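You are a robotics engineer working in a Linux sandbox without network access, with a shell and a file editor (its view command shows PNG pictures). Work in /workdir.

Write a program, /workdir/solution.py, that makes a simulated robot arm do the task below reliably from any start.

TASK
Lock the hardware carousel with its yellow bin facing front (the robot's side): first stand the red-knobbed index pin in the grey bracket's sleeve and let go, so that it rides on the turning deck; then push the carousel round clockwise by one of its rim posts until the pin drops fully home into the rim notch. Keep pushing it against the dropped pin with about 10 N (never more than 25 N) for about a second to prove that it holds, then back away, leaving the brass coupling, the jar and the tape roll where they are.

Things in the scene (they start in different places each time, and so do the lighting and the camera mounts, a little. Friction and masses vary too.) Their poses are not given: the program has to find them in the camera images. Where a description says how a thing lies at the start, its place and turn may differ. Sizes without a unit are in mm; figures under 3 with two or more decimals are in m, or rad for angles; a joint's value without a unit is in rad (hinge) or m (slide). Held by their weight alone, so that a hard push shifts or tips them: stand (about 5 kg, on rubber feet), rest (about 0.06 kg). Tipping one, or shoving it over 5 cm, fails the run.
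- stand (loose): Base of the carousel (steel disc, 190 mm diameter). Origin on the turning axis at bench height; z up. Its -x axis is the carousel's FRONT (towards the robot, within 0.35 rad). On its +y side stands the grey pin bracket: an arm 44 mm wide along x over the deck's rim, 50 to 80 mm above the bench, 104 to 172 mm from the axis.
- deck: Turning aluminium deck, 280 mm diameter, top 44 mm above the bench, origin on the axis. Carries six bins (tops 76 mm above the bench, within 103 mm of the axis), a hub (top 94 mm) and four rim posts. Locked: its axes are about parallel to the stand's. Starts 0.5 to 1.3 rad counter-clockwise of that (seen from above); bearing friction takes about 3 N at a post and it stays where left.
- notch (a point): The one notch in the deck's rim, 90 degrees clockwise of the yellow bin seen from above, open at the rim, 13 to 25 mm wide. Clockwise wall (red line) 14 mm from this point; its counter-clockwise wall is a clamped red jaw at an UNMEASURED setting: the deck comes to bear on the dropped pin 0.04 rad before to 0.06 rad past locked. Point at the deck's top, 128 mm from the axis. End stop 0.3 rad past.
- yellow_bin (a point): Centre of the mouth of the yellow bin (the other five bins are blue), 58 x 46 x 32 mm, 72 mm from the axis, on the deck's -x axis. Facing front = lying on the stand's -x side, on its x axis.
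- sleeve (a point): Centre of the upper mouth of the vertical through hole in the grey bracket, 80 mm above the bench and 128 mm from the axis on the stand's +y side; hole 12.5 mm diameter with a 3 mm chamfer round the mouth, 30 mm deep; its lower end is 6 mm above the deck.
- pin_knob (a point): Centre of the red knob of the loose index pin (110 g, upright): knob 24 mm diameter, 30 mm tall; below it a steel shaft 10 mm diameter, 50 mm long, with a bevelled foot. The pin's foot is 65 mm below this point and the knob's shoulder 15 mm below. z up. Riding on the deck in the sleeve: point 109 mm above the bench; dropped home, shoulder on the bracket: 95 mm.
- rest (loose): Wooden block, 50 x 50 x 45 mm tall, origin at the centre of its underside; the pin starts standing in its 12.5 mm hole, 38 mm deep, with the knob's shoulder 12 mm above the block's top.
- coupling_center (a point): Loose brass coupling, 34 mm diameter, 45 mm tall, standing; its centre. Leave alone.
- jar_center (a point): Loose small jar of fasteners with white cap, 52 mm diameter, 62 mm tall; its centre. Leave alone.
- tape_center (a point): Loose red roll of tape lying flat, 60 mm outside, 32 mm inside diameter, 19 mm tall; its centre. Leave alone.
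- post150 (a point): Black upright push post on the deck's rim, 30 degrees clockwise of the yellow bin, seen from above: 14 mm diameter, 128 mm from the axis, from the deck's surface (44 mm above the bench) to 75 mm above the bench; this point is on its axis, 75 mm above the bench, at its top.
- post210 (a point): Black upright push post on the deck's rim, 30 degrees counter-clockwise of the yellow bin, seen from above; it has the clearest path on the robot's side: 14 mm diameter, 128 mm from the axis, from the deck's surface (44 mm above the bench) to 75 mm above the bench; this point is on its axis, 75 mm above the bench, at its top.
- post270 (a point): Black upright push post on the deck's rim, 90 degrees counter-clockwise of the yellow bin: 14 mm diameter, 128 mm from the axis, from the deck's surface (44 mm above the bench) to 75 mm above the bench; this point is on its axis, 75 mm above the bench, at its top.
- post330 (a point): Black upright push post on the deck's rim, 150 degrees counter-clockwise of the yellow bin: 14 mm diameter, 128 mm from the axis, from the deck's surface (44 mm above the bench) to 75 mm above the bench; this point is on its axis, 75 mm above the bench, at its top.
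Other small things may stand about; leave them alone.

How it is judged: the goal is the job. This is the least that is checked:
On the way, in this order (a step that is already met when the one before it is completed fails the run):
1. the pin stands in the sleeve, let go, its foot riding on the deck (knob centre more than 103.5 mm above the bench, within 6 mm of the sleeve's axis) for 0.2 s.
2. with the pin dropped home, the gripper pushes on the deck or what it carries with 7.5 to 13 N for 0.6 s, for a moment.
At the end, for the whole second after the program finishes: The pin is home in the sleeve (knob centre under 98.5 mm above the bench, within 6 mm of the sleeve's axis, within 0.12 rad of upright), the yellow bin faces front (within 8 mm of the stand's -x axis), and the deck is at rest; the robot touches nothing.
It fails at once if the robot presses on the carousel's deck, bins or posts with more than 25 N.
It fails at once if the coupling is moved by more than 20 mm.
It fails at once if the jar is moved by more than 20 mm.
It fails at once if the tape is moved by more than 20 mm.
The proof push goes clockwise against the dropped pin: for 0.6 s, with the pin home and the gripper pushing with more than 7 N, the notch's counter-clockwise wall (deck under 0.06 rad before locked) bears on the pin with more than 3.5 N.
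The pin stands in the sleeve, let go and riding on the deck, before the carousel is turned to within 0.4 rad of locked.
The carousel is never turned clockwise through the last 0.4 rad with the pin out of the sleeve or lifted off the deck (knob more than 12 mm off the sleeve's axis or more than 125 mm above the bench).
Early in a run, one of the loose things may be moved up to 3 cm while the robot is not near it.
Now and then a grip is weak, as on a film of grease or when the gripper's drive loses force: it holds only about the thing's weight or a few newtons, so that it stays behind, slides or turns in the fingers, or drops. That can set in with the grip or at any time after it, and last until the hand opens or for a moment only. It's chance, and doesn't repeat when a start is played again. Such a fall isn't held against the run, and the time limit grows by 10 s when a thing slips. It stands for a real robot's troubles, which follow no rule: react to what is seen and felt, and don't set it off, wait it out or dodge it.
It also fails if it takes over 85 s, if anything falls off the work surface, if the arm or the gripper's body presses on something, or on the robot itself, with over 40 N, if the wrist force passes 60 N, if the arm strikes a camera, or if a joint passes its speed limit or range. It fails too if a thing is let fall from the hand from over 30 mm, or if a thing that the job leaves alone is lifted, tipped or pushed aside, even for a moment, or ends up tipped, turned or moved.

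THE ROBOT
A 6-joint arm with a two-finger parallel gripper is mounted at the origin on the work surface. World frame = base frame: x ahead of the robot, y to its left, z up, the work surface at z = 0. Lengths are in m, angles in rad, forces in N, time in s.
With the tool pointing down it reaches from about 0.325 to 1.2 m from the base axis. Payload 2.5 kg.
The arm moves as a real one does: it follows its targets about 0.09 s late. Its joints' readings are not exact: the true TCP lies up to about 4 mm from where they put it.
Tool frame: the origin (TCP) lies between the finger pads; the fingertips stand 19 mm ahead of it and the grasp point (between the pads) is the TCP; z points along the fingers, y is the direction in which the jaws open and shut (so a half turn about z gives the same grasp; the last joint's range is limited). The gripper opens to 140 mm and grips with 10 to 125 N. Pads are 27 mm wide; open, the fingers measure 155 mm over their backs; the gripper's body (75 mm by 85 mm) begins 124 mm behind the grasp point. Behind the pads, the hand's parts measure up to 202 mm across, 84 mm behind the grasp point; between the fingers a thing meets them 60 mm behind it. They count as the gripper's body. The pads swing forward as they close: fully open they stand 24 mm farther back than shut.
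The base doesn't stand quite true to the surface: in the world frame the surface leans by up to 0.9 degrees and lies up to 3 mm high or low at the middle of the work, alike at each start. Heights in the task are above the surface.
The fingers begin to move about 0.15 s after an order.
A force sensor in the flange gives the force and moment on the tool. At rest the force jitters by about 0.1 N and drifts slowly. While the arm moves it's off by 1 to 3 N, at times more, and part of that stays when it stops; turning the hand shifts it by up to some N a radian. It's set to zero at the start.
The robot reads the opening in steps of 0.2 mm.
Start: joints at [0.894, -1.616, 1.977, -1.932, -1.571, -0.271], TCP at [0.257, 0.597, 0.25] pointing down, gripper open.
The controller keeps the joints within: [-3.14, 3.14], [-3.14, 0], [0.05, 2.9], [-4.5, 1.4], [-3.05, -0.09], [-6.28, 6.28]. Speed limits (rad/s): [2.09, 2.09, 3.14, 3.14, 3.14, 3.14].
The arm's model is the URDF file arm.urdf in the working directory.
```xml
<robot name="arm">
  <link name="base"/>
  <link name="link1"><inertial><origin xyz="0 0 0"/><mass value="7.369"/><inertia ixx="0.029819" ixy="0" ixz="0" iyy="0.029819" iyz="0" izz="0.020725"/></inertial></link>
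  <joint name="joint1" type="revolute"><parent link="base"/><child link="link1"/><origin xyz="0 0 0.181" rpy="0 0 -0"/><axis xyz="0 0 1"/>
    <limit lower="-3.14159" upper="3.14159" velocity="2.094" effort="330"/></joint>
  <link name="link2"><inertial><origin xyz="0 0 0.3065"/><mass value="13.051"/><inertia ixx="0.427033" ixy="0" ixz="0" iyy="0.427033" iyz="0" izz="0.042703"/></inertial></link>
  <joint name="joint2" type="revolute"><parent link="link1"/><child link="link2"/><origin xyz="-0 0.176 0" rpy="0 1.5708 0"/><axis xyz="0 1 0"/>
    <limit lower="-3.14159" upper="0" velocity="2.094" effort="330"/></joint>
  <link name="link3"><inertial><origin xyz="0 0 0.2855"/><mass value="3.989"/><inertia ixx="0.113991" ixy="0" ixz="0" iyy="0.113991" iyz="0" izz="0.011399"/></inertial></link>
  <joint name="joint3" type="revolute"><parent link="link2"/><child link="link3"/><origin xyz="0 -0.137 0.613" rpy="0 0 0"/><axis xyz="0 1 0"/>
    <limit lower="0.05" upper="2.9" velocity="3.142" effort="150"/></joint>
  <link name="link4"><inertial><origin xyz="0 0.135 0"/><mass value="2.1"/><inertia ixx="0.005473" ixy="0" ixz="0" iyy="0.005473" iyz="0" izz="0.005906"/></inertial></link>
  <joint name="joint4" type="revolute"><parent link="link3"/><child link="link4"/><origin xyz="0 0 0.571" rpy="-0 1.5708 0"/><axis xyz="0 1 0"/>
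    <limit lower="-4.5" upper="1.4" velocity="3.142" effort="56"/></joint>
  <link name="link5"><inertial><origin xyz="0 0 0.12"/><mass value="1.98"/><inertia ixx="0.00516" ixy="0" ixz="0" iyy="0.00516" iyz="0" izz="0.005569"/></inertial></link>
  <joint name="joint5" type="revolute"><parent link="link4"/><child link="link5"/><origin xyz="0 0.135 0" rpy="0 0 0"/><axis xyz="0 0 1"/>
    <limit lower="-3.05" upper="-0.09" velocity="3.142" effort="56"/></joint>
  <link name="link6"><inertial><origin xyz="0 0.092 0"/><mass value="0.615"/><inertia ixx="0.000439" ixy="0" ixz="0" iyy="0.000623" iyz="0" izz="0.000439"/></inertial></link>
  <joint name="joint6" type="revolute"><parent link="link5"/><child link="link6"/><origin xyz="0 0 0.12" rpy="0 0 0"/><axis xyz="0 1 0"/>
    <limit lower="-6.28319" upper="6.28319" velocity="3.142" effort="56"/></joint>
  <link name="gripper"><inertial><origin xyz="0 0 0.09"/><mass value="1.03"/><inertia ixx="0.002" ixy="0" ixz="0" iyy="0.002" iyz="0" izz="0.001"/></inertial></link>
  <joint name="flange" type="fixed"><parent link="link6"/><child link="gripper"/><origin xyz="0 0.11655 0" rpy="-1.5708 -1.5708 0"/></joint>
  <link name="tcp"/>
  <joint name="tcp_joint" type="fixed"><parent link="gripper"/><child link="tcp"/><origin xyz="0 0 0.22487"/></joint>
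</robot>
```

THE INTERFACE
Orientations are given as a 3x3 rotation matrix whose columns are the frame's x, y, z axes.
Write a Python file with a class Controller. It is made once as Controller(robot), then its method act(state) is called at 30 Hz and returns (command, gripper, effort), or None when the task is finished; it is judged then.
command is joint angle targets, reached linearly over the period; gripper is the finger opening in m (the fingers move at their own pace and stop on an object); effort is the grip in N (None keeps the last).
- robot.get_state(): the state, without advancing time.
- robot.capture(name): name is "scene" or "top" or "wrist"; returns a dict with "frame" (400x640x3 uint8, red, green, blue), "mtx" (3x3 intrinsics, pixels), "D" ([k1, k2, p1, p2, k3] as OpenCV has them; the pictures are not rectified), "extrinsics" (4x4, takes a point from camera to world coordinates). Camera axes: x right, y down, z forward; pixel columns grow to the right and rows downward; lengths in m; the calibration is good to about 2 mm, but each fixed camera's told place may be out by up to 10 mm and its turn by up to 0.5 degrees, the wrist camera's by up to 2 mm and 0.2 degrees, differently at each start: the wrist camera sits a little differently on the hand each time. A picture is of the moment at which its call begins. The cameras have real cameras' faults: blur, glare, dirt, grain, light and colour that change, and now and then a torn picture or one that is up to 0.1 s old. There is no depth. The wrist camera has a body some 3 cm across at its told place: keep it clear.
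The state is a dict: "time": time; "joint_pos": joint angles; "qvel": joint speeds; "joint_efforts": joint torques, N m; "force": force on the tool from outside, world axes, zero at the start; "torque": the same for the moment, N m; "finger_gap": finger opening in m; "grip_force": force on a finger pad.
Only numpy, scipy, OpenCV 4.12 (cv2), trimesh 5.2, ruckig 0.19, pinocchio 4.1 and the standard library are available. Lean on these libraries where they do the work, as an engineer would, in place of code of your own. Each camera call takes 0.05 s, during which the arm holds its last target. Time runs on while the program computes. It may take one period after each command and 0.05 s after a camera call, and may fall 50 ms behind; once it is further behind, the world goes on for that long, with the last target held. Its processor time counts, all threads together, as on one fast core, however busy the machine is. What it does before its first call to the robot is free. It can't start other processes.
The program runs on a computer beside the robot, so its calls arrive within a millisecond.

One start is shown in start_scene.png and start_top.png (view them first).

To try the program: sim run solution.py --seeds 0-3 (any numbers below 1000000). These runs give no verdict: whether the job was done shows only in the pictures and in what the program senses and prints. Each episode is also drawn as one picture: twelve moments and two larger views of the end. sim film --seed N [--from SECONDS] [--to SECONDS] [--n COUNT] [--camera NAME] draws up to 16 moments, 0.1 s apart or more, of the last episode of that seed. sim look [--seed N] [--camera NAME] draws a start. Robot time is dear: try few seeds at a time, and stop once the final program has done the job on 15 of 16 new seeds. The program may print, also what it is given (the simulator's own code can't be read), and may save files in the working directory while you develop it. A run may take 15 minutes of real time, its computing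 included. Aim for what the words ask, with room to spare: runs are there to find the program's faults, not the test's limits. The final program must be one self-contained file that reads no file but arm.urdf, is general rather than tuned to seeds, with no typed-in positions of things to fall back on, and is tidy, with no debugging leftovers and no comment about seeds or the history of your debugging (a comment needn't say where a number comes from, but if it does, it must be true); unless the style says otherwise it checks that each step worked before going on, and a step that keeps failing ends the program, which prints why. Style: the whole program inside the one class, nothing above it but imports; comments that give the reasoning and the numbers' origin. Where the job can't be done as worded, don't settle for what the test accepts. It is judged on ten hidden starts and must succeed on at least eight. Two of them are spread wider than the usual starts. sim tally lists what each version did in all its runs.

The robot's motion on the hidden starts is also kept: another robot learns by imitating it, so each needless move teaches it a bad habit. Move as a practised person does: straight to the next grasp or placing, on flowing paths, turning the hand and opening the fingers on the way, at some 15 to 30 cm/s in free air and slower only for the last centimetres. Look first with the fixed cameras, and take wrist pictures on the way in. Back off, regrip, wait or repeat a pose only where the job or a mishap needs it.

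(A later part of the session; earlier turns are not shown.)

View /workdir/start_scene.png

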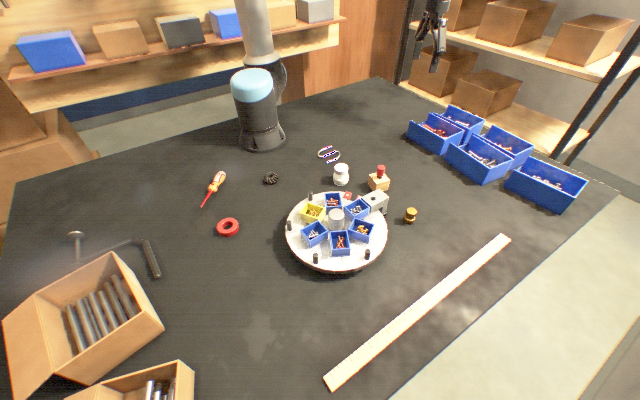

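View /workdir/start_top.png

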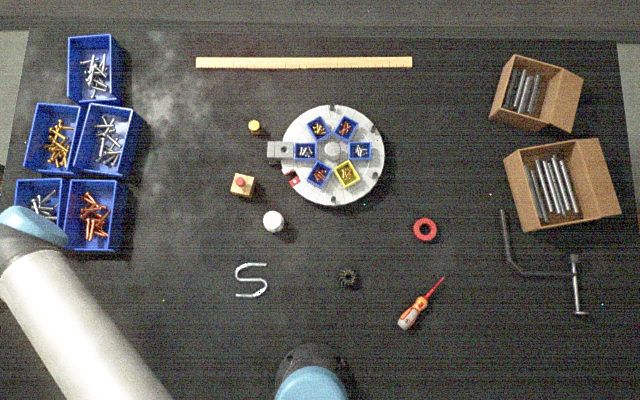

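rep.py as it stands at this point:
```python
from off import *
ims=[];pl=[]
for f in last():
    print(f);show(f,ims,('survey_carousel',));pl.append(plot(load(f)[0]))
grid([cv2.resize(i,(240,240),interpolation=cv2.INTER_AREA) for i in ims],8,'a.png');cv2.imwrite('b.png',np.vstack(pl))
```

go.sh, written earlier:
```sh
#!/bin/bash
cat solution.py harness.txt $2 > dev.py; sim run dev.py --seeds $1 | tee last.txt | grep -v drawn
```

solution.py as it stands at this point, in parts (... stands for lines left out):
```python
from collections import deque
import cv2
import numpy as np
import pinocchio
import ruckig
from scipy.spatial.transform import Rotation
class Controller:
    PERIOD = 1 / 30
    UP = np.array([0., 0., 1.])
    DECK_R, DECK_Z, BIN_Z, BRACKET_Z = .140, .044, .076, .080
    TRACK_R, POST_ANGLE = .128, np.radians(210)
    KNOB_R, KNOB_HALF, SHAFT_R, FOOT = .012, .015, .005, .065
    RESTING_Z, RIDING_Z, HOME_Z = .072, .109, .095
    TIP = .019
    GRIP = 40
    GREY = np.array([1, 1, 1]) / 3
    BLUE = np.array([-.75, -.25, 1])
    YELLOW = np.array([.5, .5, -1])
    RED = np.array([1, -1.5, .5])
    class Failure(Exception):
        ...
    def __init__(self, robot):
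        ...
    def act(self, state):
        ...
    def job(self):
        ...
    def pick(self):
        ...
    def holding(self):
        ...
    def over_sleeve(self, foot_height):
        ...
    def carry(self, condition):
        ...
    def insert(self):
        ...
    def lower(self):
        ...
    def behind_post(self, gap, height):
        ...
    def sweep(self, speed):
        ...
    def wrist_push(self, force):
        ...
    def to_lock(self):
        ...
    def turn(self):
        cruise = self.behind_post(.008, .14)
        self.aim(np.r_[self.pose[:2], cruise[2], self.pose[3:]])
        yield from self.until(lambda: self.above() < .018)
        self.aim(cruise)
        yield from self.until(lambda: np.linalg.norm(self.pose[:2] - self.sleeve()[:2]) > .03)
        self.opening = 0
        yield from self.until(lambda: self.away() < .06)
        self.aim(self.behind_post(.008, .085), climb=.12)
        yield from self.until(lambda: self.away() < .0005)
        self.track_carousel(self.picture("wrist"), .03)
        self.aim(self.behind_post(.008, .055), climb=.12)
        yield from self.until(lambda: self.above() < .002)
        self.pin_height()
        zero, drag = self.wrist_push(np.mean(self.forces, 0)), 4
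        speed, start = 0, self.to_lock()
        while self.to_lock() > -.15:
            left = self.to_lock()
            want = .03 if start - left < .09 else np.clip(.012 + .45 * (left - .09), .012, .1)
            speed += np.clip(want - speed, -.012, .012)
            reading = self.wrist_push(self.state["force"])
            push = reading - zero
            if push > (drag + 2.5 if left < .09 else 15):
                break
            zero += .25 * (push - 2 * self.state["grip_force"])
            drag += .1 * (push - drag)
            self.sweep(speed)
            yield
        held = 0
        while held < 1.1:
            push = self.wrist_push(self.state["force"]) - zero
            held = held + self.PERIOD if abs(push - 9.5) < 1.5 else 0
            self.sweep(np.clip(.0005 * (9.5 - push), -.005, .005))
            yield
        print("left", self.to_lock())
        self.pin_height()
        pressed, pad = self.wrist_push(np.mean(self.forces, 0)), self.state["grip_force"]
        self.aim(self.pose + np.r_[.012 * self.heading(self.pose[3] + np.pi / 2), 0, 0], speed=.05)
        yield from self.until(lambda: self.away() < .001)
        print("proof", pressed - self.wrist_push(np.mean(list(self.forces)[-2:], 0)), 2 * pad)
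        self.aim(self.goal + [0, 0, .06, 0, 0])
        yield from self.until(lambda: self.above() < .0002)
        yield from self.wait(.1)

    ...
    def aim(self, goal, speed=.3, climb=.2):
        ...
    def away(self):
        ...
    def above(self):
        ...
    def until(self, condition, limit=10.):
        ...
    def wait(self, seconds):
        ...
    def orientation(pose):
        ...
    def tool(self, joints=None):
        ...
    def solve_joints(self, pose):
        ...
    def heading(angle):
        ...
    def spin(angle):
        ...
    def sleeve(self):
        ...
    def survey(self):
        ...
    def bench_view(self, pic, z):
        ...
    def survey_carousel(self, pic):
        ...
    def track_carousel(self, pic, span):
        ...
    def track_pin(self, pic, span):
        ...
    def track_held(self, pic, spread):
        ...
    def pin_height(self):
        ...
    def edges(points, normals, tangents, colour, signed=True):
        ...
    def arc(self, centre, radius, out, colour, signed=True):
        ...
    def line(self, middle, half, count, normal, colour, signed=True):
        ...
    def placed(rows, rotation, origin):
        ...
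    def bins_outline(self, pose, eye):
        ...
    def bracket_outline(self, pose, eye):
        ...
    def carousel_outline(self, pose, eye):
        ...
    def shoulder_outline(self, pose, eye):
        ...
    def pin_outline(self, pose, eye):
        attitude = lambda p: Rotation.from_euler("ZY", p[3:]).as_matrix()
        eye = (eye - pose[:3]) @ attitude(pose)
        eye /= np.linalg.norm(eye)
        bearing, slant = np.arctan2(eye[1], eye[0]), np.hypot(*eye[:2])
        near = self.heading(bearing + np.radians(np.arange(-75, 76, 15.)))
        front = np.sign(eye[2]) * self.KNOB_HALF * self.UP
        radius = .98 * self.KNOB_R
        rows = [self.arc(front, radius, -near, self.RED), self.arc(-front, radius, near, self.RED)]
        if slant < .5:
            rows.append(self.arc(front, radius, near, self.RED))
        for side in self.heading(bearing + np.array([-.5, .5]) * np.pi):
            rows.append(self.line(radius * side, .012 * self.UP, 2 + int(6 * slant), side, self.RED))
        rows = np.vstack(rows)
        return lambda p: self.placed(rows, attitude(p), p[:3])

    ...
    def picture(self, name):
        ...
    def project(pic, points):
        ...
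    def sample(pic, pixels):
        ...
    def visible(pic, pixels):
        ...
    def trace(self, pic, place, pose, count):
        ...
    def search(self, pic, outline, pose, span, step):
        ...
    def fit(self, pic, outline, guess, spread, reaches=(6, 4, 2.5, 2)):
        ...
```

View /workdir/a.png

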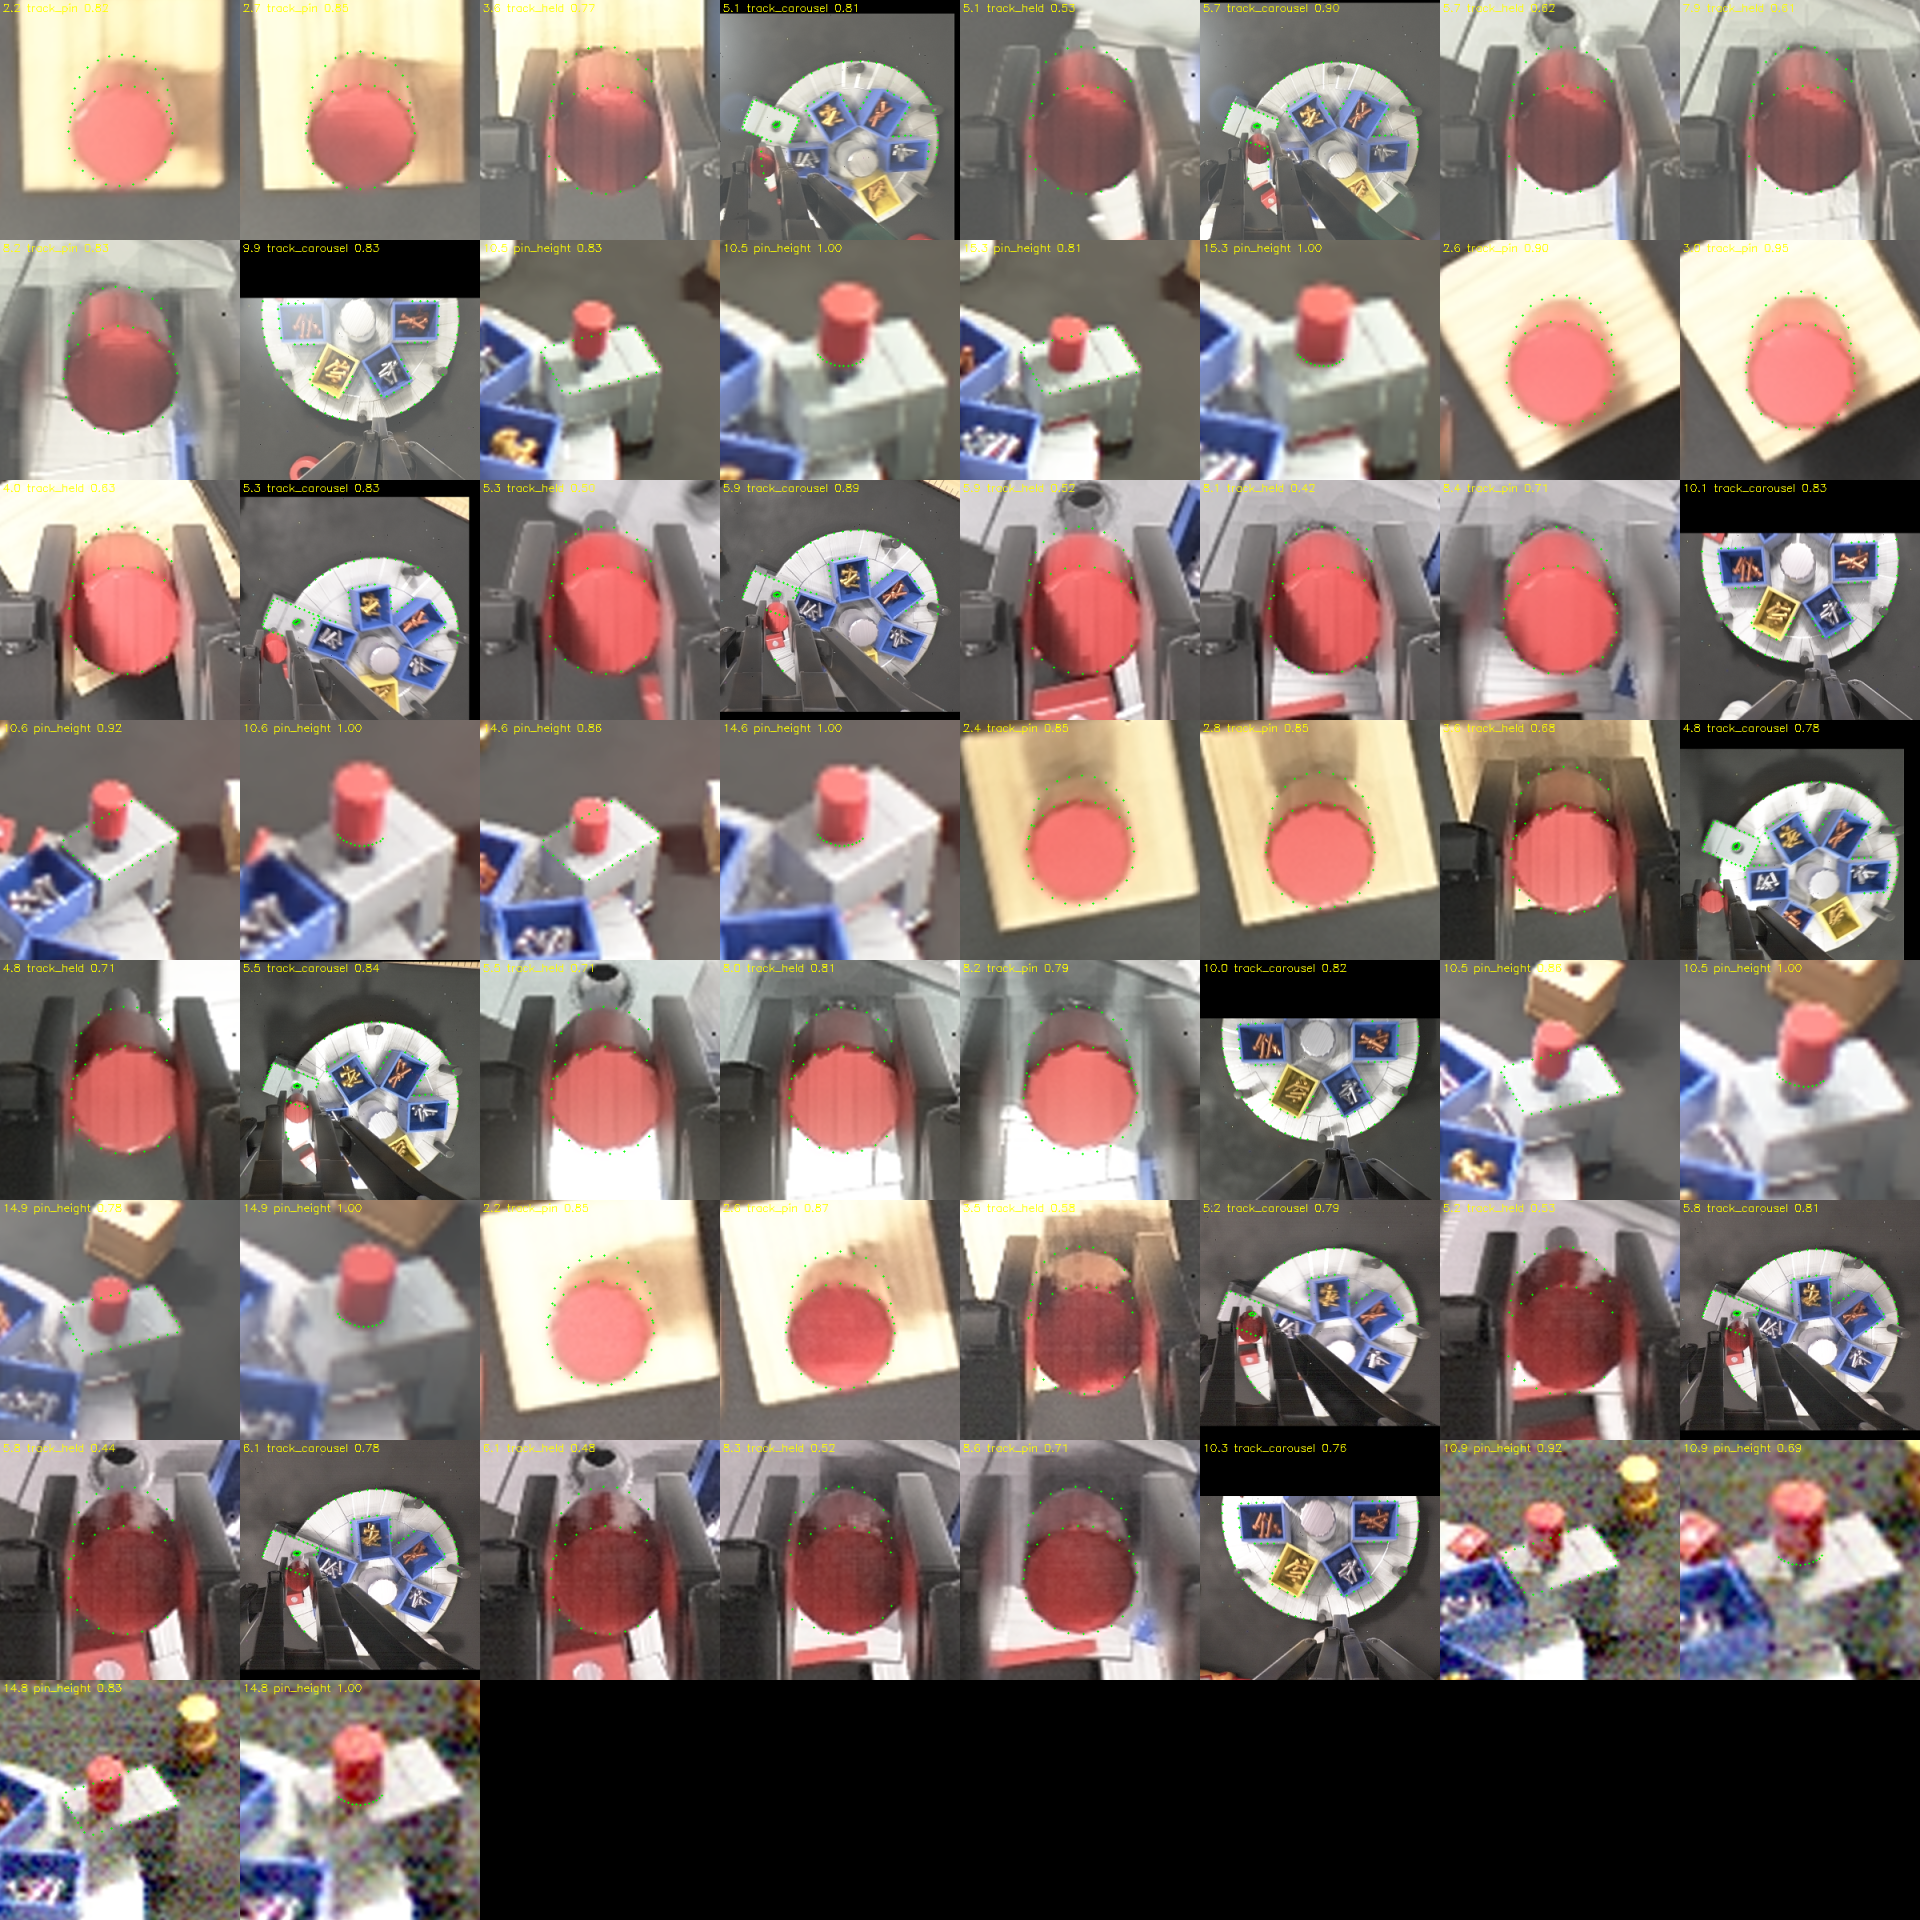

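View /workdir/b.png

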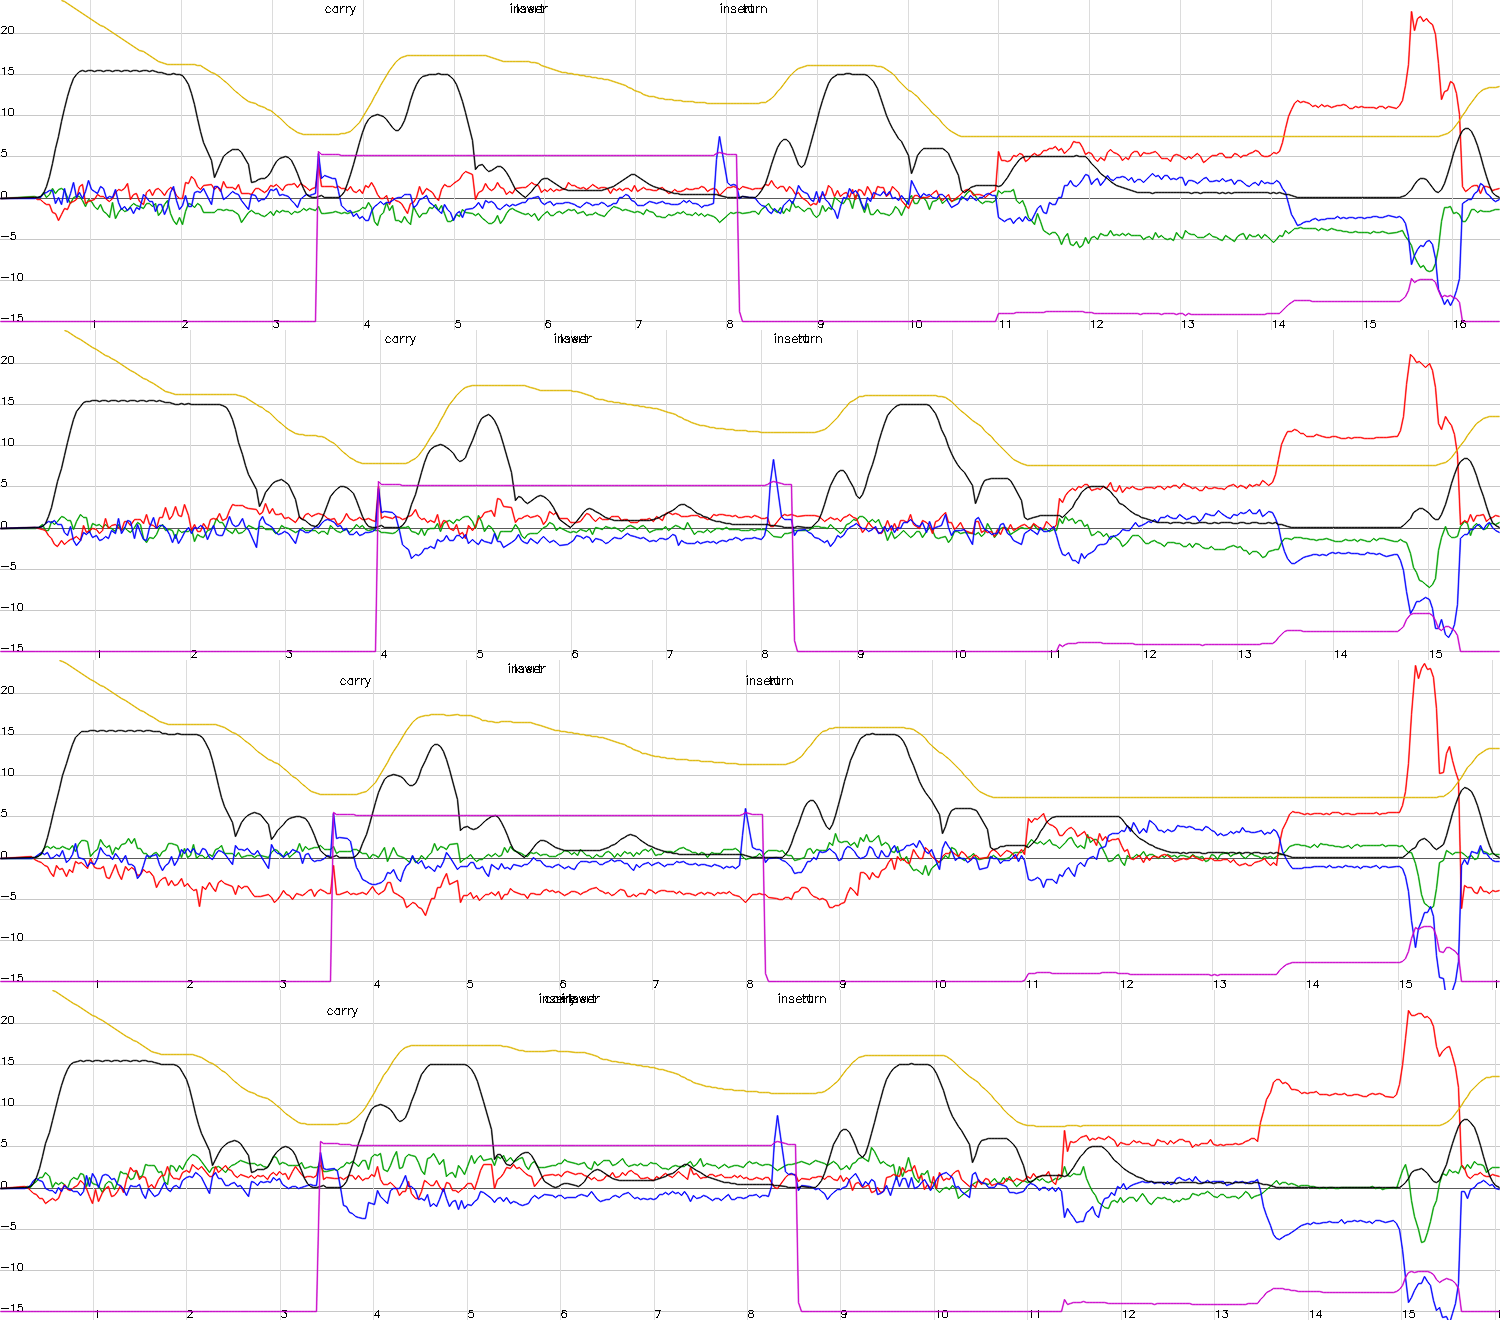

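```bash
cd /workdir; sed -i 's/np.r_\[.012 \* self.heading(self.pose\[3\] + np.pi \/ 2)/np.r_[.012 * self.heading(self.pose[3] - np.pi \/ 2)/; s/rows.append(self.arc(front, radius, near, self.RED))/rows.append(self.arc(front, radius, near, self.RED, False))/' solution.py; ./go.sh 6-13; python rep.py | grep -v "scene\|track_car"
```

View /workdir/b.png

```text
seed 6: ran (18.2 s, 0.2 s of it while the program computed)
  peaks (forces smoothed over 0.04 s; joint_speed as a share of its limit): {'wrist_N': 11.17, 'joint_speed': 0.6}
  printed:
    pin height 0.11035926681427105 1.0
    left -0.05452472175769785
    pin height 0.09738364837576456 1.0
    proof 10.337152363062062 9.355640709400177
    runs/218245911.pkl
seed 7: ran (10.32 s, 0.18 s of it while the program computed)
  peaks (forces smoothed over 0.04 s; joint_speed as a share of its limit): {'wrist_N': 14.48, 'joint_speed': 0.27}
  printed:
    lost 7.8333
    Stopped: lost.
    runs/218231531.pkl
seed 8: ran (18.0 s, 0.2 s of it while the program computed)
  peaks (forces smoothed over 0.04 s; joint_speed as a share of its limit): {'wrist_N': 11.67, 'joint_speed': 0.6}
  printed:
    pin height 0.1120489235061242 1.0
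    left -0.03477141458594257
    pin height 0.09786187136318805 1.0
    proof 8.942001902487739 9.102399945259094
    runs/218246846.pkl
seed 9: ran (6.62 s, 0.18 s of it while the program computed)
  peaks (forces smoothed over 0.04 s; joint_speed as a share of its limit): {'wrist_N': 3.3, 'joint_speed': 0.25}
  printed:
    lost 4.1333
    Stopped: lost.
    runs/218245166.pkl
seed 10: ran (17.21 s, 0.17 s of it while the program computed)
  peaks (forces smoothed over 0.04 s; joint_speed as a share of its limit): {'wrist_N': 11.87, 'joint_speed': 0.5}
  printed:
    pin height 0.11006477988768322 1.0
    left -0.007907000824554977
    pin height 0.09654207456838046 1.0
    proof 9.44873949400324 9.459675550460815
    runs/218274506.pkl
seed 11: ran (18.23 s, 0.17 s of it while the program computed)
  peaks (forces smoothed over 0.04 s; joint_speed as a share of its limit): {'wrist_N': 10.79, 'joint_speed': 0.46}
  printed:
    pin height 0.11284913357603932 1.0
    left -0.09805295915742995
    pin height 0.09813375403528855 1.0
    proof 10.059773215006114 9.737553298473358
    runs/218286453.pkl
seed 12: ran (16.85 s, 0.18 s of it while the program computed)
  peaks (forces smoothed over 0.04 s; joint_speed as a share of its limit): {'wrist_N': 10.86, 'joint_speed': 0.51}
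  printed:
    pin height 0.11293739514192302 1.0
    left -0.007307821019816529
    pin height 0.09995371003185993 1.0
    proof 9.571502389695457 9.601775407791138
    runs/218287252.pkl
seed 13: ran (17.44 s, 0.17 s of it while the program computed)
  peaks (forces smoothed over 0.04 s; joint_speed as a share of its limit): {'wrist_N': 11.14, 'joint_speed': 0.43}
  printed:
    pin height 0.1110206066407652 1.0
    left -0.08763646396759661
    pin height 0.09808202872973198 1.0
    proof 9.65762877939265 9.59075152873993
    runs/218287916.pkl
8 run
runs/218245911.pkl
 2.10 wrist track_pin        pin_outl [0.5109 0.2573 0.0719 0.     0.    ] q=0.82 
 2.52 wrist track_pin        pin_outl [ 0.5104  0.2571  0.0716  0.     -0.    ] q=0.74 
 3.43 wrist track_held       pin_outl [0.5105 0.2556 0.0715 0.3149 0.    ] q=0.61 [-0.5607  1.3756  6.2373]
 4.78 wrist track_held       pin_outl [0.5872 0.1222 0.1666 0.3149 0.    ] q=0.68 [-0.6876  0.3944  6.5704]
 5.43 wrist track_held       pin_outl [0.6241 0.099  0.1587 0.3149 0.    ] q=0.58 [-0.6385  1.43    6.7176]
 7.85 wrist track_held       pin_outl [0.6239 0.0994 0.1065 0.3149 0.    ] q=0.44 [-0.7775  1.3696  7.2445]
 8.10 wrist track_pin        pin_outl [ 0.6249  0.0991  0.1099 -0.      0.    ] q=0.77 
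runs/218231531.pkl
 2.22 wrist track_pin        pin_outl [0.5075 0.2163 0.0718 0.     0.    ] q=0.85 
 2.57 wrist track_pin        pin_outl [ 0.5075  0.2162  0.0717 -0.      0.    ] q=0.79 
 3.42 wrist track_held       pin_outl [0.5074 0.2157 0.0714 0.1892 0.    ] q=0.48 [-0.3289  0.4808  6.4206]
 4.93 wrist track_held       pin_outl [0.5794 0.029  0.1654 0.1892 0.    ] q=0.66 [-1.113  -0.0785  7.95  ]
 5.45 wrist track_held       pin_outl [ 0.582  -0.0032  0.1568  0.1892  0.    ] q=0.82 [-2.2746  0.7071 10.5317]
runs/218246846.pkl
 2.17 wrist track_pin        pin_outl [ 0.4125  0.2106  0.0718 -0.      0.    ] q=0.82 
 2.65 wrist track_pin        pin_outl [0.4123 0.2104 0.0717 0.     0.    ] q=0.79 
 3.60 wrist track_held       pin_outl [0.4123 0.2094 0.0715 0.5861 0.    ] q=0.70 [-0.6713  0.7514  6.3721]
 4.95 wrist track_held       pin_outl [0.526  0.0888 0.1642 0.5861 0.    ] q=0.78 [-1.827   0.1662  9.0992]
 5.47 wrist track_held       pin_outl [0.5453 0.0804 0.1573 0.5861 0.    ] q=0.68 [-2.372   0.525  10.5629]
 7.95 wrist track_held       pin_outl [0.5447 0.0809 0.1048 0.5861 0.    ] q=0.74 [-2.7148  0.6033 11.6343]
 8.20 wrist track_pin        pin_outl [0.547  0.0826 0.1098 0.     0.    ] q=0.72 
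runs/218245166.pkl
 2.35 wrist track_pin        pin_outl [ 0.6106  0.2223  0.0717  0.     -0.    ] q=0.85 
 2.77 wrist track_pin        pin_outl [ 0.6102  0.2223  0.0714 -0.      0.    ] q=0.92 
 3.62 wrist track_held       pin_outl [0.61   0.2219 0.0714 0.5974 0.    ] q=0.37 [-0.4615  0.2666  6.0414]
runs/218274506.pkl
 2.17 wrist track_pin        pin_outl [ 0.466   0.2063  0.0719 -0.      0.    ] q=0.72 
 2.52 wrist track_pin        pin_outl [ 0.4658  0.2062  0.0718 -0.      0.    ] q=0.59 
 3.38 wrist track_held       pin_outl [0.4652 0.2065 0.0719 0.1526 0.    ] q=0.68 [-0.7264 -0.4072  6.0551]
 5.03 wrist track_held       pin_outl [ 0.559  -0.0143  0.1646  0.1526  0.    ] q=0.88 [-2.0634 -0.7759  8.4068]
 5.64 wrist track_held       pin_outl [ 0.5765 -0.0503  0.1567  0.1526  0.    ] q=0.78 [-2.5312 -0.2897  9.5869]
 8.16 wrist track_held       pin_outl [ 0.5765 -0.05    0.1029  0.1526  0.    ] q=0.85 [-2.8895 -0.5524 11.294 ]
 8.41 wrist track_pin        pin_outl [ 0.5785 -0.0498  0.1087  0.      0.    ] q=0.80 
runs/218286453.pkl
 1.70 wrist track_pin        pin_outl [ 0.3659  0.3259  0.0717  0.     -0.    ] q=0.62 
 2.12 wrist track_pin        pin_outl [0.3655 0.326  0.0715 0.     0.    ] q=0.56 
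 3.03 wrist track_held       pin_outl [ 0.3653  0.324   0.0716  0.0672 -0.    ] q=0.71 [-0.505   2.0057  5.989 ]
 5.32 wrist track_held       pin_outl [ 0.5735 -0.0564  0.1654  0.0672  0.    ] q=0.75 [-1.7259  1.9976  7.5623]
 6.03 wrist track_held       pin_outl [ 0.5821 -0.043   0.1571  0.0672  0.    ] q=0.91 [-2.2225  1.8107  8.9279]
 8.52 wrist track_held       pin_outl [ 0.5817 -0.0424  0.1044  0.0672  0.    ] q=0.91 [-2.5314  1.87   10.7247]
 8.77 wrist track_pin        pin_outl [ 0.5844 -0.0426  0.1101 -0.      0.    ] q=0.78 
runs/218287252.pkl
 2.38 wrist track_pin        pin_outl [ 0.4502  0.143   0.0714 -0.      0.    ] q=0.79 
 2.80 wrist track_pin        pin_outl [ 0.45    0.1431  0.0712 -0.      0.    ] q=0.79 
 3.82 wrist track_held       pin_outl [0.4499 0.1424 0.0712 0.1553 0.    ] q=0.29 [-0.3926  0.6377  6.157 ]
 5.23 wrist track_held       pin_outl [0.6051 0.0587 0.1663 0.1553 0.    ] q=0.40 [ 1.1731 -0.044   6.793 ]
 5.88 wrist track_held       pin_outl [0.6064 0.0609 0.1581 0.1553 0.    ] q=0.45 [1.2312 0.0559 6.5752]
 7.97 wrist track_held       pin_outl [0.6048 0.061  0.1095 0.1553 0.    ] q=0.43 [1.1048 0.4779 6.9312]
 8.22 wrist track_pin        pin_outl [0.6045 0.0608 0.1101 0.     0.    ] q=0.69 
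runs/218287916.pkl
 2.21 wrist track_pin        pin_outl [0.5301 0.2326 0.0719 0.     0.    ] q=0.85 
 2.59 wrist track_pin        pin_outl [ 0.5295  0.2325  0.0716 -0.      0.    ] q=0.79 
 3.51 wrist track_held       pin_outl [0.5298 0.2318 0.0717 0.2212 0.    ] q=0.58 [-0.0163  0.7952  6.0296]
 4.96 wrist track_held       pin_outl [0.5858 0.0616 0.167  0.2212 0.    ] q=0.46 [-0.2882  0.1873  5.9707]
 5.64 wrist track_held       pin_outl [0.5943 0.0121 0.1604 0.2212 0.    ] q=0.50 [0.083  0.0609 5.6893]
 7.89 wrist track_held       pin_outl [0.5924 0.0122 0.1103 0.2212 0.    ] q=0.45 [0.2989 0.127  4.884 ]
 8.14 wrist track_pin        pin_outl [0.5927 0.0106 0.1111 0.     0.    ] q=0.73
```

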